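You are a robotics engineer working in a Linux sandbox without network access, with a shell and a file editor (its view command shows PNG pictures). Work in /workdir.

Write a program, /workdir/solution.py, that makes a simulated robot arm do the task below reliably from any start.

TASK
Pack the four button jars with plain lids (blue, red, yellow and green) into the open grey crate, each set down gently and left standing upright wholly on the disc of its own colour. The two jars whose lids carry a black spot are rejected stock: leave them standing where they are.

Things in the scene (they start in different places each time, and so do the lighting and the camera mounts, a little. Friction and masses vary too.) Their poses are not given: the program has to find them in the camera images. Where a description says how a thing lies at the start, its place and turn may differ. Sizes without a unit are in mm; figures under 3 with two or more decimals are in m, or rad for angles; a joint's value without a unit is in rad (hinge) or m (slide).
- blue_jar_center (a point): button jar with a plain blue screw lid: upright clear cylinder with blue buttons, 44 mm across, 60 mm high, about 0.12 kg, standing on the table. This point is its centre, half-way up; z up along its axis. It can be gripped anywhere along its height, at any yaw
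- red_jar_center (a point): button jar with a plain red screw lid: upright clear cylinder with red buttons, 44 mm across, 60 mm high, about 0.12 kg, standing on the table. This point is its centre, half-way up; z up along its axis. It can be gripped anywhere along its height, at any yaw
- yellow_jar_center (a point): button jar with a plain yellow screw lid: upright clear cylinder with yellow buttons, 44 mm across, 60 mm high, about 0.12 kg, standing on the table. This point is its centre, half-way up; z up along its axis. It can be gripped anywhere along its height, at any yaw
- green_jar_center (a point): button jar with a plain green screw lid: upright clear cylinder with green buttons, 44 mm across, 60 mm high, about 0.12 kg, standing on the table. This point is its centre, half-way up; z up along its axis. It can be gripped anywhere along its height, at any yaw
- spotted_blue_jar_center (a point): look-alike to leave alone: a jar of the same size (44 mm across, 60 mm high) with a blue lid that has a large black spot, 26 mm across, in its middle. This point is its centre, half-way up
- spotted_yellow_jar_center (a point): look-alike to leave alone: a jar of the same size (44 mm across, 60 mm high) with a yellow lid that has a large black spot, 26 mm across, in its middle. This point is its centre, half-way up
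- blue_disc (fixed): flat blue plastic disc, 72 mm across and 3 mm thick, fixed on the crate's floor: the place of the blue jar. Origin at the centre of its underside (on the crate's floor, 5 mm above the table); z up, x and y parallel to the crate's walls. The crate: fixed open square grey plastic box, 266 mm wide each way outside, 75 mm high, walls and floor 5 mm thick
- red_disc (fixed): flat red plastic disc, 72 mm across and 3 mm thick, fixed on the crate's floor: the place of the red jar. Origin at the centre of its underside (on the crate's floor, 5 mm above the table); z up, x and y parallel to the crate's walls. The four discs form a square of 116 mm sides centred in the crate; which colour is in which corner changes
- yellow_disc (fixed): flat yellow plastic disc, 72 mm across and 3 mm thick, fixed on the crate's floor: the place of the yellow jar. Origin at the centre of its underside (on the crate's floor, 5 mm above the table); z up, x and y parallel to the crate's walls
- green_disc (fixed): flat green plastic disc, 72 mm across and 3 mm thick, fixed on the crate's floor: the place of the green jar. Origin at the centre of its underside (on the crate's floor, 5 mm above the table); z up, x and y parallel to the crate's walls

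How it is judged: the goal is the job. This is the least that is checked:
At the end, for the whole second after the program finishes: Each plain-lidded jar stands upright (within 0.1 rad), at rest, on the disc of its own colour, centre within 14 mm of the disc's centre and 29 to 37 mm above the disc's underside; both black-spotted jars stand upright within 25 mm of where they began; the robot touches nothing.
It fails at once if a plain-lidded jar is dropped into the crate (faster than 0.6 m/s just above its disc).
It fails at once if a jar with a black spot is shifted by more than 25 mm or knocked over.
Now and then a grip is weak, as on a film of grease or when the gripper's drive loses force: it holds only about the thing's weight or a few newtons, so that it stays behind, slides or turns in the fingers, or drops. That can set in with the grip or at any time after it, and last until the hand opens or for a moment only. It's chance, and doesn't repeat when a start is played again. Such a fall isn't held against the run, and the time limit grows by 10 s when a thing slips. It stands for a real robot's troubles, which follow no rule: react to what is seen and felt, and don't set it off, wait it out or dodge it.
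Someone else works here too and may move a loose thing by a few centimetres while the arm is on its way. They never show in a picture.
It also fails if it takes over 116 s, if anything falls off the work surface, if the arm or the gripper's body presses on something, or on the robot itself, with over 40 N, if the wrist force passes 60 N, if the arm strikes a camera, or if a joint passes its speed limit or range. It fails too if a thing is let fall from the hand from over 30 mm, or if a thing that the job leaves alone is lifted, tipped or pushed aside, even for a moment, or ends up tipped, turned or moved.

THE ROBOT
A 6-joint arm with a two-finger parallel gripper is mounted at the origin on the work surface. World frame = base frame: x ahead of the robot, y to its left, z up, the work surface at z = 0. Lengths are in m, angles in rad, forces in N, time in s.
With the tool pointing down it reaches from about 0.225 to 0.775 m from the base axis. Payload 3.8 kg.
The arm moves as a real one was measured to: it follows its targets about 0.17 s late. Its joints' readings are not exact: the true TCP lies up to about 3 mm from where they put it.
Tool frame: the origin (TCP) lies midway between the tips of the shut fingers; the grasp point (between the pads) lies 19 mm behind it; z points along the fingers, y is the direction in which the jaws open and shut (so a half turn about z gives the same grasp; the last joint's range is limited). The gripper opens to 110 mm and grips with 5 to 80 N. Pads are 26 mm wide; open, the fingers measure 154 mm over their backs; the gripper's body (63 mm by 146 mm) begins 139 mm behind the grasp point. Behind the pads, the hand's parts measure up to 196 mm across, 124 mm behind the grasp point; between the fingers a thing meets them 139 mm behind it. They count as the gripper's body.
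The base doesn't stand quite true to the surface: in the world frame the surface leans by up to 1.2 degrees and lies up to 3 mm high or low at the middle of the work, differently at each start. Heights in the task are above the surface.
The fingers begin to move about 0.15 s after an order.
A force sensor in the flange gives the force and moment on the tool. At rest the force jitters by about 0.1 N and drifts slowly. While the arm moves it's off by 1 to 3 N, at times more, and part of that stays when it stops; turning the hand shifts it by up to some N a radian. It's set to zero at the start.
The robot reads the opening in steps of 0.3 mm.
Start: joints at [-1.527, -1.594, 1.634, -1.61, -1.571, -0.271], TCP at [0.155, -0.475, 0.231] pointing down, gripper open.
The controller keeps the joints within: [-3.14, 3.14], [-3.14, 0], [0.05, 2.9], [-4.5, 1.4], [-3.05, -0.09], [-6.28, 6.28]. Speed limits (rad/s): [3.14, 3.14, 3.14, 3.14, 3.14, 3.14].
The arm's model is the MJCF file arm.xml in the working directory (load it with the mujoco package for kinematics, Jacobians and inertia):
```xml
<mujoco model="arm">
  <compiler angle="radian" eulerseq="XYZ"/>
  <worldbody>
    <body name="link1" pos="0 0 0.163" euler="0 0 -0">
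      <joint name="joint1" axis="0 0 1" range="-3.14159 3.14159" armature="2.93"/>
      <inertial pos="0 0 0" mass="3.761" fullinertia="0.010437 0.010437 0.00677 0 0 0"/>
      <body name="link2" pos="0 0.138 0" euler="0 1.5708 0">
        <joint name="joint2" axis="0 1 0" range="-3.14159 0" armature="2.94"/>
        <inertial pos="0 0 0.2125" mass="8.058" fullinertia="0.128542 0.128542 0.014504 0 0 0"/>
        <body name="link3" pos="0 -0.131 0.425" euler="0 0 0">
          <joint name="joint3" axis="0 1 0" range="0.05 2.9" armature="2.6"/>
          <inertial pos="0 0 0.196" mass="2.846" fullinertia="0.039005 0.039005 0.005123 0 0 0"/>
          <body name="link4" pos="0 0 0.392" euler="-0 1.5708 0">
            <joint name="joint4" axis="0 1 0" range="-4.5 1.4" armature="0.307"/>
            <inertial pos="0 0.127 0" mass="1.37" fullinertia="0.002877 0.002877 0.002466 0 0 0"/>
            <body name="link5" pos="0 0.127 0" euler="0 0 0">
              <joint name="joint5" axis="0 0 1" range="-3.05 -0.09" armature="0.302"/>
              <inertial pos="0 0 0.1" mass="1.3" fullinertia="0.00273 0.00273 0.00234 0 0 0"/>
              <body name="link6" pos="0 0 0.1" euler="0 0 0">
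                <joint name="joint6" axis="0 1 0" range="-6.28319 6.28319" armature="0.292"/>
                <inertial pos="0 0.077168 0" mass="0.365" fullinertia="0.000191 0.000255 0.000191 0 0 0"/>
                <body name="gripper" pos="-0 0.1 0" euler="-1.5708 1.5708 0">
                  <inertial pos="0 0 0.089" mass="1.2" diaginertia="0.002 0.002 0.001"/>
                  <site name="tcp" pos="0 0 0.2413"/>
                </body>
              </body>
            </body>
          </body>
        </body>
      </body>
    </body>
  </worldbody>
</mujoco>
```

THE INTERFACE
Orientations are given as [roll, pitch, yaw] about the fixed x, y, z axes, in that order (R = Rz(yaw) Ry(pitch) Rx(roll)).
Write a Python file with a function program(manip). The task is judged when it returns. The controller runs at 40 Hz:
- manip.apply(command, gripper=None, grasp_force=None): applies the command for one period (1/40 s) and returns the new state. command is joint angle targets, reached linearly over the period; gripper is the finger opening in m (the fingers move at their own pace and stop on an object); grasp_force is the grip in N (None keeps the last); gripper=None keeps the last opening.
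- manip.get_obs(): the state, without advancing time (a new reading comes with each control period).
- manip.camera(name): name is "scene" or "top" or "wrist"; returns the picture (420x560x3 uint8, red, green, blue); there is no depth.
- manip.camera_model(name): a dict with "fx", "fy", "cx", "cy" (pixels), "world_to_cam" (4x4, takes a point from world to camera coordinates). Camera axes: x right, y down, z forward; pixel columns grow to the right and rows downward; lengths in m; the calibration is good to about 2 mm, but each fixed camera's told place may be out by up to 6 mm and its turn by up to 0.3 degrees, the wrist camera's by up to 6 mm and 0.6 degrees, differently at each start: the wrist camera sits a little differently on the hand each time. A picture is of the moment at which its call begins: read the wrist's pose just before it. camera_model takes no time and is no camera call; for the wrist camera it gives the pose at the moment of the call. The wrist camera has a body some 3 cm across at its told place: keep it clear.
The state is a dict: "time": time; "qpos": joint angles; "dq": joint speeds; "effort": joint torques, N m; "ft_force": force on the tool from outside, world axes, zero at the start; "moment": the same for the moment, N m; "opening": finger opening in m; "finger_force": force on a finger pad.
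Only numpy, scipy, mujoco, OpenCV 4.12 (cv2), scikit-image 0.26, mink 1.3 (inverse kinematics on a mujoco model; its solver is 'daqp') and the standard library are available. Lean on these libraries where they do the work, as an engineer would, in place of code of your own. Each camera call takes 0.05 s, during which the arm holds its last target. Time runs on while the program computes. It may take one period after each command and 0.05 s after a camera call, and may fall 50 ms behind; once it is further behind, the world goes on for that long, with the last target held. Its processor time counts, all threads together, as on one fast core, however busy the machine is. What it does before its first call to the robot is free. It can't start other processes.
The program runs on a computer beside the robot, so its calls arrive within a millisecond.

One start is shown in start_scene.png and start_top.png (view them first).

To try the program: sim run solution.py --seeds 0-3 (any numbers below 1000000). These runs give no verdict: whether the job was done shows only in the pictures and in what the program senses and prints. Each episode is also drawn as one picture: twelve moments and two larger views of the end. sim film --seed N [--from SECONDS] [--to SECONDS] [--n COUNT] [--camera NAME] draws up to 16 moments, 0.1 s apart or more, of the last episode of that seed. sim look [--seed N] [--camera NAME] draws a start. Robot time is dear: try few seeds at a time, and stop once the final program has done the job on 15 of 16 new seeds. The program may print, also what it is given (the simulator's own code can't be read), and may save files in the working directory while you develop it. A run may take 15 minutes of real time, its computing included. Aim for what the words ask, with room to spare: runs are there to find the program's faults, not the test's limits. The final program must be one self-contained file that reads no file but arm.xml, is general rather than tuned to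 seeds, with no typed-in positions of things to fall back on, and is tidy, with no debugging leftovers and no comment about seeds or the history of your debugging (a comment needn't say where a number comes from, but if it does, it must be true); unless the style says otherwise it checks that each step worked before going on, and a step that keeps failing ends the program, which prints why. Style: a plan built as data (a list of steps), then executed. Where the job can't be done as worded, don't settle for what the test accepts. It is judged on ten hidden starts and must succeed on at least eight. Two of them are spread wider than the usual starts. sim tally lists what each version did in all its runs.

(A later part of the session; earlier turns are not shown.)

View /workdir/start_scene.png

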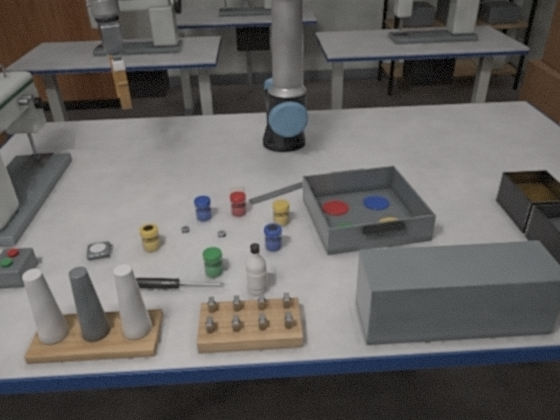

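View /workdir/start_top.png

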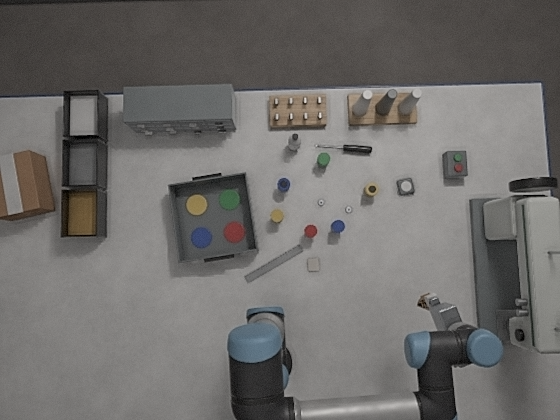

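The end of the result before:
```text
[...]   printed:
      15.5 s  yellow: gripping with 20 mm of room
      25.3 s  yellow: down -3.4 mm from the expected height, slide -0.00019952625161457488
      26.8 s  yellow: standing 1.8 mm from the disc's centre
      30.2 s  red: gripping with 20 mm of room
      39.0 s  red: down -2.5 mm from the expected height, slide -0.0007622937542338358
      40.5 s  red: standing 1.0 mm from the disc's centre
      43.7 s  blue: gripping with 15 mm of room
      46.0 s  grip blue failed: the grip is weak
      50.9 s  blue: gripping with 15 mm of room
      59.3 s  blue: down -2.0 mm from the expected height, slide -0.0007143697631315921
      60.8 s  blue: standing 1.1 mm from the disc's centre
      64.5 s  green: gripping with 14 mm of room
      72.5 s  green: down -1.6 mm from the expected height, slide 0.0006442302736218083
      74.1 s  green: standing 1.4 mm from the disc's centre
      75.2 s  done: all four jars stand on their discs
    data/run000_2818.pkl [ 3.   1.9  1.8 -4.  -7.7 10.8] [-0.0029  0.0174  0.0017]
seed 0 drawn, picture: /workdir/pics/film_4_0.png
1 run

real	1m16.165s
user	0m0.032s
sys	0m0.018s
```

View /workdir/pics/film_4_0.png

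```bash
cd /workdir; cat > show.py <<'E'
import sys,pickle,numpy as np,cv2
d=pickle.load(open(sys.argv[1],'rb'));a,b=float(sys.argv[2]),float(sys.argv[3])
ims=[]
for n,o,cm,im in d['pics']:
    if a<=o['time']<=b:
        im=im[...,::-1].copy();cv2.putText(im,'%.1f'%o['time'],(5,25),0,.8,(0,255,255),2);ims.append(im)
while len(ims)%3:ims.append(ims[0]*0)
cv2.imwrite('m.png',np.vstack([np.hstack(ims[i:i+3]) for i in range(0,len(ims),3)]))
E
cat > trace.py_ <<'E'
import sys,pickle,numpy as np,mujoco
d=pickle.load(open(sys.argv[1],'rb'));a,b=float(sys.argv[2]),float(sys.argv[3]);k=int(sys.argv[4])
M=mujoco.MjModel.from_xml_path('arm.xml');D=mujoco.MjData(M)
def fk(q):D.qpos[:]=q;mujoco.mj_kinematics(M,D);return D.site_xpos[0]*1000
for q,w,o in [t for t in d['tr'] if a<=t[2]['time']<=b][::k]:
    print('%.2f zc %.1f'%(o['time'],fk(q)[2]),fk(o['qpos']).round(1),'F',o['ft_force'].round(1),'w %.1f %.1f ff %.1f'%(w*1000,o['opening']*1000,o['finger_force']))
E
f=data/run000*; python show.py $f 12 30.3; python trace.py_ $f 15.5 26 4;echo; python trace.py_ $f 44.8 47 2
```

View /workdir/m.png

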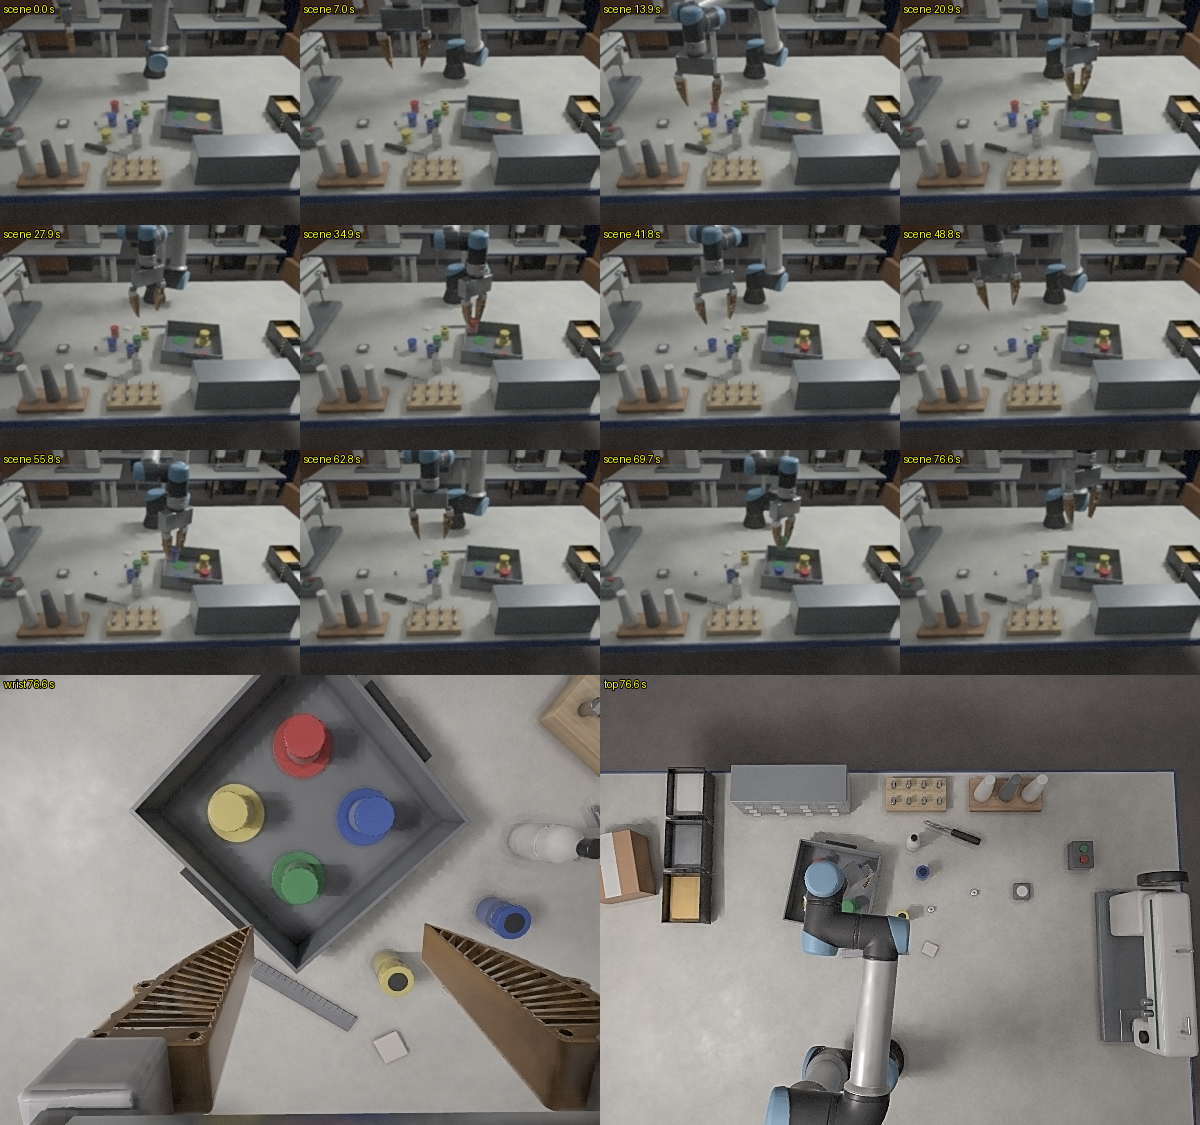

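```text
15.57 zc 73.5 [ 676.6 -243.7   73.7] F [-8.8 -3.3 -0.2] w 66.0 66.0 ff 0.0
15.67 zc 73.5 [ 676.4 -243.7   73.6] F [-8.5 -3.3 -0.4] w 66.0 66.0 ff 0.0
15.77 zc 73.5 [ 676.1 -243.7   73.5] F [-8.4 -3.2  0. ] w 66.0 66.0 ff 0.0
15.87 zc 73.5 [ 675.9 -243.7   73.5] F [-8.6 -2.9 -0.2] w 66.0 66.0 ff 0.0
15.97 zc 71.8 [ 675.9 -243.6   73.5] F [-8.5 -2.8 -0.2] w 66.0 66.0 ff 0.0
16.07 zc 66.9 [ 675.9 -243.7   72.4] F [-8.3 -3.2  0.2] w 66.0 66.0 ff 0.0
16.17 zc 58.6 [ 675.9 -243.7   69. ] F [-8.7 -3.2  0.4] w 66.0 66.0 ff 0.0
16.27 zc 47.8 [ 676.  -243.7   62.5] F [-8.5 -3.6  0.9] w 66.0 66.0 ff 0.0
16.37 zc 36.4 [ 676.  -243.7   53.3] F [-9.  -4.1  0.4] w 66.0 66.0 ff 0.0
16.47 zc 26.1 [ 675.9 -243.7   42.6] F [-8.9 -3.2  0.4] w 66.0 66.0 ff 0.0
16.57 zc 18.6 [ 675.9 -243.7   32.1] F [-8.8 -2.6 -0.1] w 66.0 66.0 ff 0.0
16.67 zc 14.6 [ 675.8 -243.6   23.4] F [-8.9 -2.5  0. ] w 66.0 66.0 ff 0.0
16.77 zc 13.6 [ 675.8 -243.6   17.7] F [-9.1 -3.  -0.6] w 66.0 66.0 ff 0.0
16.87 zc 13.5 [ 675.7 -243.6   14.8] F [-8.3 -3.  -0.2] w 66.0 66.0 ff 0.0
16.97 zc 13.5 [ 675.8 -243.6   13.9] F [-8.6 -3.6 -0.1] w 66.0 66.0 ff 0.0
17.07 zc 13.5 [ 675.8 -243.6   13.6] F [-8.4 -3.5  0.1] w 58.4 66.0 ff 0.0
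17.17 zc 13.5 [ 675.8 -243.6   13.6] F [-8.5 -3.4  0.4] w 50.7 64.1 ff 0.0
17.27 zc 13.5 [ 675.8 -243.6   13.6] F [-8.4 -3.2  0.1] w 43.0 57.3 ff 0.0
17.37 zc 13.5 [ 675.8 -243.6   13.5] F [-8.5 -3.3  0.2] w 35.4 49.6 ff 0.0
17.47 zc 13.5 [ 675.8 -243.6   13.5] F [-8.7 -3.9  0.2] w 27.7 42.2 ff 15.0
17.57 zc 13.5 [ 675.8 -243.6   13.6] F [-8.7 -3.2 -0. ] w 22.0 41.9 ff 20.0
17.67 zc 13.5 [ 675.8 -243.6   13.5] F [-8.8 -3.5  0.5] w 22.0 41.9 ff 20.0
17.77 zc 13.5 [ 675.8 -243.6   13.6] F [-8.9 -3.4  0.3] w 22.0 41.9 ff 20.0
17.87 zc 13.5 [ 675.8 -243.6   13.6] F [-8.7 -3.6  0.4] w 22.0 41.9 ff 20.0
18.02 zc 14.4 [ 675.8 -243.6   13.6] F [-8.9 -3.3 -0.1] w 22.0 41.9 ff 20.0
18.12 zc 22.2 [ 675.6 -243.5   14.1] F [-8.4 -3.2 -2.5] w 22.0 41.9 ff 20.0
18.22 zc 40.9 [ 675.4 -243.4   19. ] F [-9.5 -4.2 -3.9] w 22.0 41.9 ff 20.0
18.32 zc 69.2 [ 675.4 -243.4   32.4] F [-8.7 -3.2 -3.7] w 22.0 41.9 ff 20.0
18.42 zc 102.1 [ 675.7 -243.6   55.2] F [-9.9 -2.7 -2.4] w 22.0 41.9 ff 20.0
18.52 zc 133.5 [ 676.2 -243.8   84.6] F [-9.6 -3.2 -2.8] w 22.0 41.9 ff 20.0
18.62 zc 157.4 [ 676.5 -244.   115.5] F [-9.5 -1.5 -1.5] w 22.0 41.9 ff 20.0
18.72 zc 170.5 [ 676.6 -244.   142.3] F [-8.7 -2.9 -0.6] w 22.0 41.9 ff 20.0
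18.82 zc 174.0 [ 676.4 -244.   160.6] F [-8.9 -1.4 -0.5] w 22.0 41.9 ff 20.0
18.92 zc 174.0 [ 676.1 -243.8  169.6] F [-7.9 -3.1 -1.2] w 22.0 41.9 ff 20.0
19.02 zc 174.0 [ 675.9 -243.7  172.6] F [-8.5 -3.7 -2.2] w 22.0 41.9 ff 20.0
19.12 zc 174.0 [ 675.8 -243.6  173.4] F [-8.2 -3.1 -1.9] w 22.0 41.9 ff 20.0
19.27 zc 174.0 [ 675.8 -243.6  173.7] F [-8.4 -3.  -2.4] w 22.0 41.9 ff 20.0
19.37 zc 174.0 [ 675.7 -243.4  173.8] F [-8.6 -3.4 -2.6] w 22.0 41.9 ff 20.0
19.47 zc 174.0 [ 675.3 -242.4  173.8] F [-8.6 -3.5 -2.2] w 22.0 41.9 ff 20.0
19.57 zc 174.0 [ 674.3 -239.7  173.7] F [-7.8 -3.8 -1.7] w 22.0 41.9 ff 20.0
19.67 zc 174.0 [ 672.5 -234.4  173.7] F [-8.8 -3.3 -2.2] w 22.0 41.9 ff 20.0
19.77 zc 174.0 [ 669.5 -226.   173.7] F [-8.4 -4.5 -1.6] w 22.0 41.9 ff 20.0
19.87 zc 174.0 [ 665.3 -214.2  173.7] F [-9.5 -5.6 -2.9] w 22.0 41.9 ff 20.0
19.97 zc 174.0 [ 659.9 -198.6  173.8] F [-8.8 -5.5 -1.3] w 22.0 41.9 ff 20.0
20.07 zc 174.0 [ 653.2 -179.5  173.9] F [-8.1 -4.7 -3.2] w 22.0 41.9 ff 20.0
20.17 zc 174.0 [ 645.3 -157.   173.9] F [-8.9 -6.1 -1.5] w 22.0 41.9 ff 20.0
20.27 zc 174.0 [ 636.3 -131.4  174. ] F [-9.1 -6.6 -1.5] w 22.0 41.9 ff 20.0
20.37 zc 174.0 [ 626.4 -103.3  174. ] F [-10.   -6.7  -0.9] w 22.0 41.9 ff 20.0
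20.47 zc 174.0 [615.8 -73.2 174. ] F [-10.2  -6.1  -1.6] w 22.0 41.9 ff 20.0
20.57 zc 174.0 [604.7 -41.8 174. ] F [-9.9 -5.9 -2. ] w 22.0 41.9 ff 20.0
20.67 zc 174.0 [593.3  -9.7 174. ] F [-9.8 -6.3 -3.2] w 22.0 41.9 ff 20.0
20.77 zc 174.0 [582.   22.3 174. ] F [-11.6  -6.5  -3. ] w 22.0 41.9 ff 20.0
20.87 zc 174.0 [570.8  53.5 174. ] F [-9.9 -7.3 -2.1] w 22.0 41.9 ff 20.0
20.97 zc 174.0 [560.1  83.2 173.9] F [-9.8 -8.7 -2.8] w 22.0 41.9 ff 20.0
21.07 zc 174.0 [550.2 110.8 173.9] F [-9.7 -8.6 -1.3] w 22.0 41.9 ff 20.0
21.17 zc 174.0 [541.2 135.8 173.9] F [-9.7 -8.1 -1.2] w 22.0 41.9 ff 20.0
21.27 zc 174.0 [533.2 157.7 173.9] F [-9.7 -8.  -1.6] w 22.0 41.9 ff 20.0
21.37 zc 174.0 [526.5 176.2 173.9] F [-11.   -8.5  -1.2] w 22.0 41.9 ff 20.0
21.47 zc 174.0 [521.  191.2 173.9] F [-11.   -9.5  -2. ] w 22.0 41.9 ff 20.0
21.57 zc 174.0 [516.9 202.5 173.9] F [-10.3  -8.2  -2.6] w 22.0 41.9 ff 20.0
21.67 zc 174.0 [514.  210.3 173.9] F [-10.4  -8.4  -2.6] w 22.0 41.9 ff 20.0
21.77 zc 174.0 [512.3 215.1 173.9] F [-10.   -8.2  -1.3] w 22.0 41.9 ff 20.0
21.87 zc 174.0 [511.4 217.5 173.9] F [-10.2  -9.4  -1. ] w 22.0 41.9 ff 20.0
22.02 zc 174.0 [511.  218.6 173.8] F [-10.4  -9.6  -1.7] w 22.0 41.9 ff 20.0
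22.12 zc 172.4 [510.9 218.8 173.8] F [-10.3  -9.8  -1.5] w 22.0 41.9 ff 20.0
22.22 zc 159.0 [511.1 218.9 172.5] F [-10.5  -9.5  -0.3] w 22.0 41.9 ff 20.0
22.32 zc 131.8 [511.4 218.9 163.9] F [-10.   -8.4   1.3] w 22.0 41.9 ff 20.0
22.42 zc 99.8 [511.8 219.  143.7] F [-11.2  -9.2  -0.6] w 22.0 41.9 ff 20.0
22.52 zc 75.5 [511.8 219.  116. ] F [-10.5  -7.7  -1.1] w 22.0 41.9 ff 20.0
22.62 zc 65.8 [511.3 218.9  90.1] F [-12.2  -9.8  -2.7] w 22.0 41.9 ff 20.0
22.72 zc 65.3 [510.8 218.8  74. ] F [-10.3  -9.7  -3.4] w 22.0 41.9 ff 20.0
22.82 zc 65.3 [510.7 218.8  67.9] F [-10.   -8.3  -2.3] w 22.0 41.9 ff 20.0
22.92 zc 65.3 [510.8 218.8  66. ] F [-10.6  -9.   -1.2] w 22.0 41.9 ff 20.0
23.07 zc 65.3 [510.9 218.8  65.3] F [-10.8  -9.6  -1.1] w 22.0 41.9 ff 20.0
23.17 zc 65.1 [510.9 218.8  65.2] F [-10.4  -9.5  -1.3] w 22.0 41.9 ff 20.0
23.27 zc 60.1 [511.  218.9  64.9] F [-10.7  -9.5  -0.9] w 22.0 41.9 ff 20.0
23.37 zc 49.8 [511.  218.9  61.7] F [-10.3  -9.   -0.1] w 22.0 41.9 ff 20.0
23.47 zc 40.4 [511.1 218.9  54.3] F [-10.7 -10.1  -1.1] w 22.0 41.9 ff 20.0
23.57 zc 37.1 [510.9 218.9  45.6] F [-9.6 -9.7 -2.3] w 22.0 41.9 ff 20.0
23.67 zc 37.1 [510.8 218.8  39.9] F [-11.6  -9.6  -2.2] w 22.0 41.9 ff 20.0
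23.77 zc 37.1 [510.8 218.8  37.8] F [-10.8  -9.4  -1.5] w 22.0 41.9 ff 20.0
23.87 zc 37.1 [510.9 218.8  37.2] F [-10.8  -9.4  -1.6] w 22.0 41.9 ff 20.0
23.97 zc 36.5 [510.9 218.9  37. ] F [-10.7  -9.5  -1.7] w 22.0 41.9 ff 20.0
24.07 zc 35.3 [510.9 218.9  36.6] F [-10.8  -9.4  -1.9] w 22.0 41.9 ff 20.0
24.17 zc 34.1 [510.9 218.8  35.7] F [-10.5  -9.5  -1.6] w 22.0 41.9 ff 20.0
24.27 zc 33.0 [510.9 218.8  34.6] F [-10.1  -9.6  -1.4] w 22.0 41.9 ff 20.0
24.37 zc 31.8 [510.9 218.8  33.5] F [-10.3  -9.6  -1.2] w 22.0 41.9 ff 20.0
24.47 zc 30.6 [510.9 218.8  32.3] F [-10.8 -10.   -1.1] w 22.0 41.9 ff 20.0
24.57 zc 29.5 [510.9 218.8  31.2] F [-10.5  -9.1  -1.1] w 22.0 41.9 ff 20.0
24.67 zc 28.3 [510.9 218.9  30. ] F [-11.1  -9.   -1.3] w 22.0 41.9 ff 20.0
24.77 zc 27.1 [510.9 218.8  28.8] F [-11.3  -9.3  -1.5] w 22.0 41.9 ff 20.0
24.87 zc 26.0 [510.9 218.8  27.7] F [-10.9  -9.3  -1.6] w 22.0 41.9 ff 20.0
24.97 zc 24.8 [511.  218.8  26.6] F [-13.2 -10.1   7.1] w 22.0 41.9 ff 20.0
25.07 zc 26.6 [511.3 218.9  26.5] F [-12.3 -10.    6.8] w 22.0 41.9 ff 20.0
25.17 zc 26.6 [511.2 218.9  26.6] F [-10.   -9.2   1. ] w 22.0 41.9 ff 20.0
25.27 zc 26.6 [511.1 218.9  26.7] F [-10.1  -9.5   0.1] w 22.0 41.9 ff 20.0
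25.37 zc 26.6 [511.1 218.9  26.7] F [-10.3  -9.3   0.1] w 47.4 41.9 ff 20.0
25.47 zc 26.6 [511.1 218.8  26.7] F [-10.7 -10.    1.2] w 54.7 42.8 ff 7.6
25.57 zc 26.6 [511.  218.8  26.6] F [-10.6  -9.7  -0.4] w 62.0 48.6 ff 0.0
25.67 zc 26.6 [511.  218.8  26.6] F [-10.5  -9.6   0. ] w 62.0 55.7 ff 0.0
25.77 zc 26.6 [511.  218.8  26.6] F [-10.6  -9.6   0. ] w 62.0 61.2 ff 0.0
25.87 zc 26.6 [511.  218.8  26.6] F [-10.8  -9.5   0.1] w 62.0 61.8 ff 0.0
25.97 zc 27.1 [511.  218.8  26.6] F [-10.9  -9.5   0.2] w 62.0 62.1 ff 0.0

44.82 zc 14.4 [ 554.2 -229.7   20.7] F [-10.4  -7.7  -0.3] w 66.0 66.0 ff 0.0
44.87 zc 14.1 [ 554.2 -229.7   18.3] F [-10.5  -8.3  -0.6] w 66.0 66.0 ff 0.0
44.92 zc 14.1 [ 554.2 -229.7   16.5] F [-10.4  -7.2  -0.5] w 66.0 66.0 ff 0.0
44.97 zc 14.1 [ 554.2 -229.7   15.5] F [-10.  -8.  -1.] w 66.0 66.0 ff 0.0
45.02 zc 14.1 [ 554.2 -229.7   14.8] F [-10.1  -8.2   0.1] w 66.0 66.0 ff 0.0
45.07 zc 14.1 [ 554.2 -229.7   14.5] F [-10.2  -8.1  -0.1] w 66.0 66.0 ff 0.0
45.12 zc 14.1 [ 554.2 -229.7   14.3] F [-10.2  -8.2  -0.2] w 64.1 66.0 ff 0.0
45.17 zc 14.1 [ 554.3 -229.7   14.2] F [-10.5  -8.3  -0.4] w 60.3 66.0 ff 0.0
45.22 zc 14.1 [ 554.3 -229.8   14.2] F [-10.3  -8.2  -0.2] w 56.4 66.0 ff 0.0
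45.27 zc 14.1 [ 554.3 -229.8   14.2] F [-10.5  -8.1  -0.1] w 52.6 65.4 ff 0.0
45.32 zc 14.1 [ 554.3 -229.7   14.1] F [-10.3  -8.1  -0.5] w 48.8 62.5 ff 0.0
45.37 zc 14.1 [ 554.3 -229.7   14.1] F [-10.2  -8.2  -0.4] w 45.0 58.9 ff 0.0
45.42 zc 14.1 [ 554.3 -229.8   14.1] F [-10.4  -8.3  -0.2] w 41.1 55.4 ff 0.0
45.47 zc 14.1 [ 554.3 -229.8   14.1] F [-10.4  -8.4  -0.4] w 37.3 51.5 ff 0.0
45.52 zc 14.1 [ 554.3 -229.7   14.1] F [-10.4  -8.3  -0.3] w 33.5 47.7 ff 0.0
45.57 zc 14.1 [ 554.2 -229.7   14.1] F [-10.5  -8.5  -0.3] w 29.7 43.8 ff 0.4
45.62 zc 14.1 [ 554.3 -229.7   14.1] F [-10.7  -8.    0.3] w 25.8 41.9 ff 20.0
45.67 zc 14.1 [ 554.2 -229.7   14.1] F [-10.8  -7.9   0.2] w 22.0 41.9 ff 20.0
45.72 zc 14.1 [ 554.2 -229.7   14.1] F [-10.3  -7.8   0.1] w 22.0 41.9 ff 20.0
45.77 zc 14.1 [ 554.2 -229.7   14.1] F [-10.6  -8.   -0.1] w 22.0 42.5 ff 9.1
45.82 zc 14.1 [ 554.3 -229.7   14.1] F [-10.7  -8.1  -0.1] w 22.0 42.8 ff 7.3
45.87 zc 14.1 [ 554.3 -229.7   14.1] F [-10.4  -8.2  -0.1] w 22.0 42.8 ff 7.1
45.92 zc 14.1 [ 554.3 -229.7   14.1] F [-10.5  -8.   -0.2] w 22.0 42.8 ff 7.1
45.97 zc 14.1 [ 554.3 -229.7   14.1] F [-10.5  -8.2  -0.1] w 22.0 42.8 ff 7.1
46.02 zc 14.1 [ 554.3 -229.7   14.1] F [-10.3  -8.2   0. ] w 22.0 42.8 ff 7.1
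46.07 zc 14.1 [ 554.3 -229.7   14.1] F [-10.6  -7.9  -0.4] w 44.8 42.8 ff 7.1
46.12 zc 14.1 [ 554.3 -229.7   14.1] F [-10.6  -8.4   0.1] w 48.6 42.8 ff 7.1
46.17 zc 14.1 [ 554.3 -229.7   14.1] F [-10.5  -8.1  -0. ] w 52.5 42.8 ff 7.1
46.22 zc 14.1 [ 554.2 -229.7   14.1] F [-10.   -8.3  -0.1] w 56.3 43.1 ff 4.2
46.27 zc 14.1 [ 554.3 -229.8   14.1] F [-10.4  -8.5  -0.2] w 60.2 46.4 ff 0.0
46.32 zc 14.1 [ 554.3 -229.7   14.1] F [-10.4  -8.5  -0.2] w 64.1 49.9 ff 0.0
46.37 zc 14.1 [ 554.3 -229.7   14.1] F [-10.3  -8.2  -0.2] w 66.0 53.5 ff 0.0
46.42 zc 14.1 [ 554.3 -229.8   14.1] F [-10.6  -8.4  -0.3] w 66.0 57.3 ff 0.0
46.47 zc 14.1 [ 554.3 -229.7   14.1] F [-10.   -8.3  -0.2] w 66.0 61.2 ff 0.0
46.52 zc 14.1 [ 554.3 -229.7   14.1] F [-10.5  -8.3  -0.2] w 66.0 64.4 ff 0.0
46.57 zc 14.1 [ 554.3 -229.8   14.1] F [-10.6  -8.1   0.2] w 66.0 65.4 ff 0.0
46.62 zc 14.1 [ 554.3 -229.8   14.1] F [-10.6  -8.4  -0.3] w 66.0 65.7 ff 0.0
46.67 zc 14.1 [ 554.3 -229.8   14.1] F [-10.5  -8.3  -0. ] w 66.0 66.0 ff 0.0
46.72 zc 14.2 [ 554.3 -229.8   14.1] F [-10.4  -8.5  -0. ] w 66.0 66.0 ff 0.0
46.77 zc 15.6 [ 554.3 -229.8   14.1] F [-10.5  -8.3  -0.3] w 66.0 66.0 ff 0.0
46.82 zc 20.0 [ 554.2 -229.7   14.3] F [-10.5  -8.1  -0.7] w 66.0 66.0 ff 0.0
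46.87 zc 28.1 [ 554.1 -229.7   15.3] F [-10.2  -7.4  -1.7] w 66.0 66.0 ff 0.0
46.92 zc 39.8 [ 554.  -229.6   18.1] F [-10.3  -6.8  -1.6] w 66.0 66.0 ff 0.0
46.97 zc 54.2 [ 553.9 -229.5   23.4] F [-10.7  -6.9  -3. ] w 66.0 66.0 ff 0.0
```

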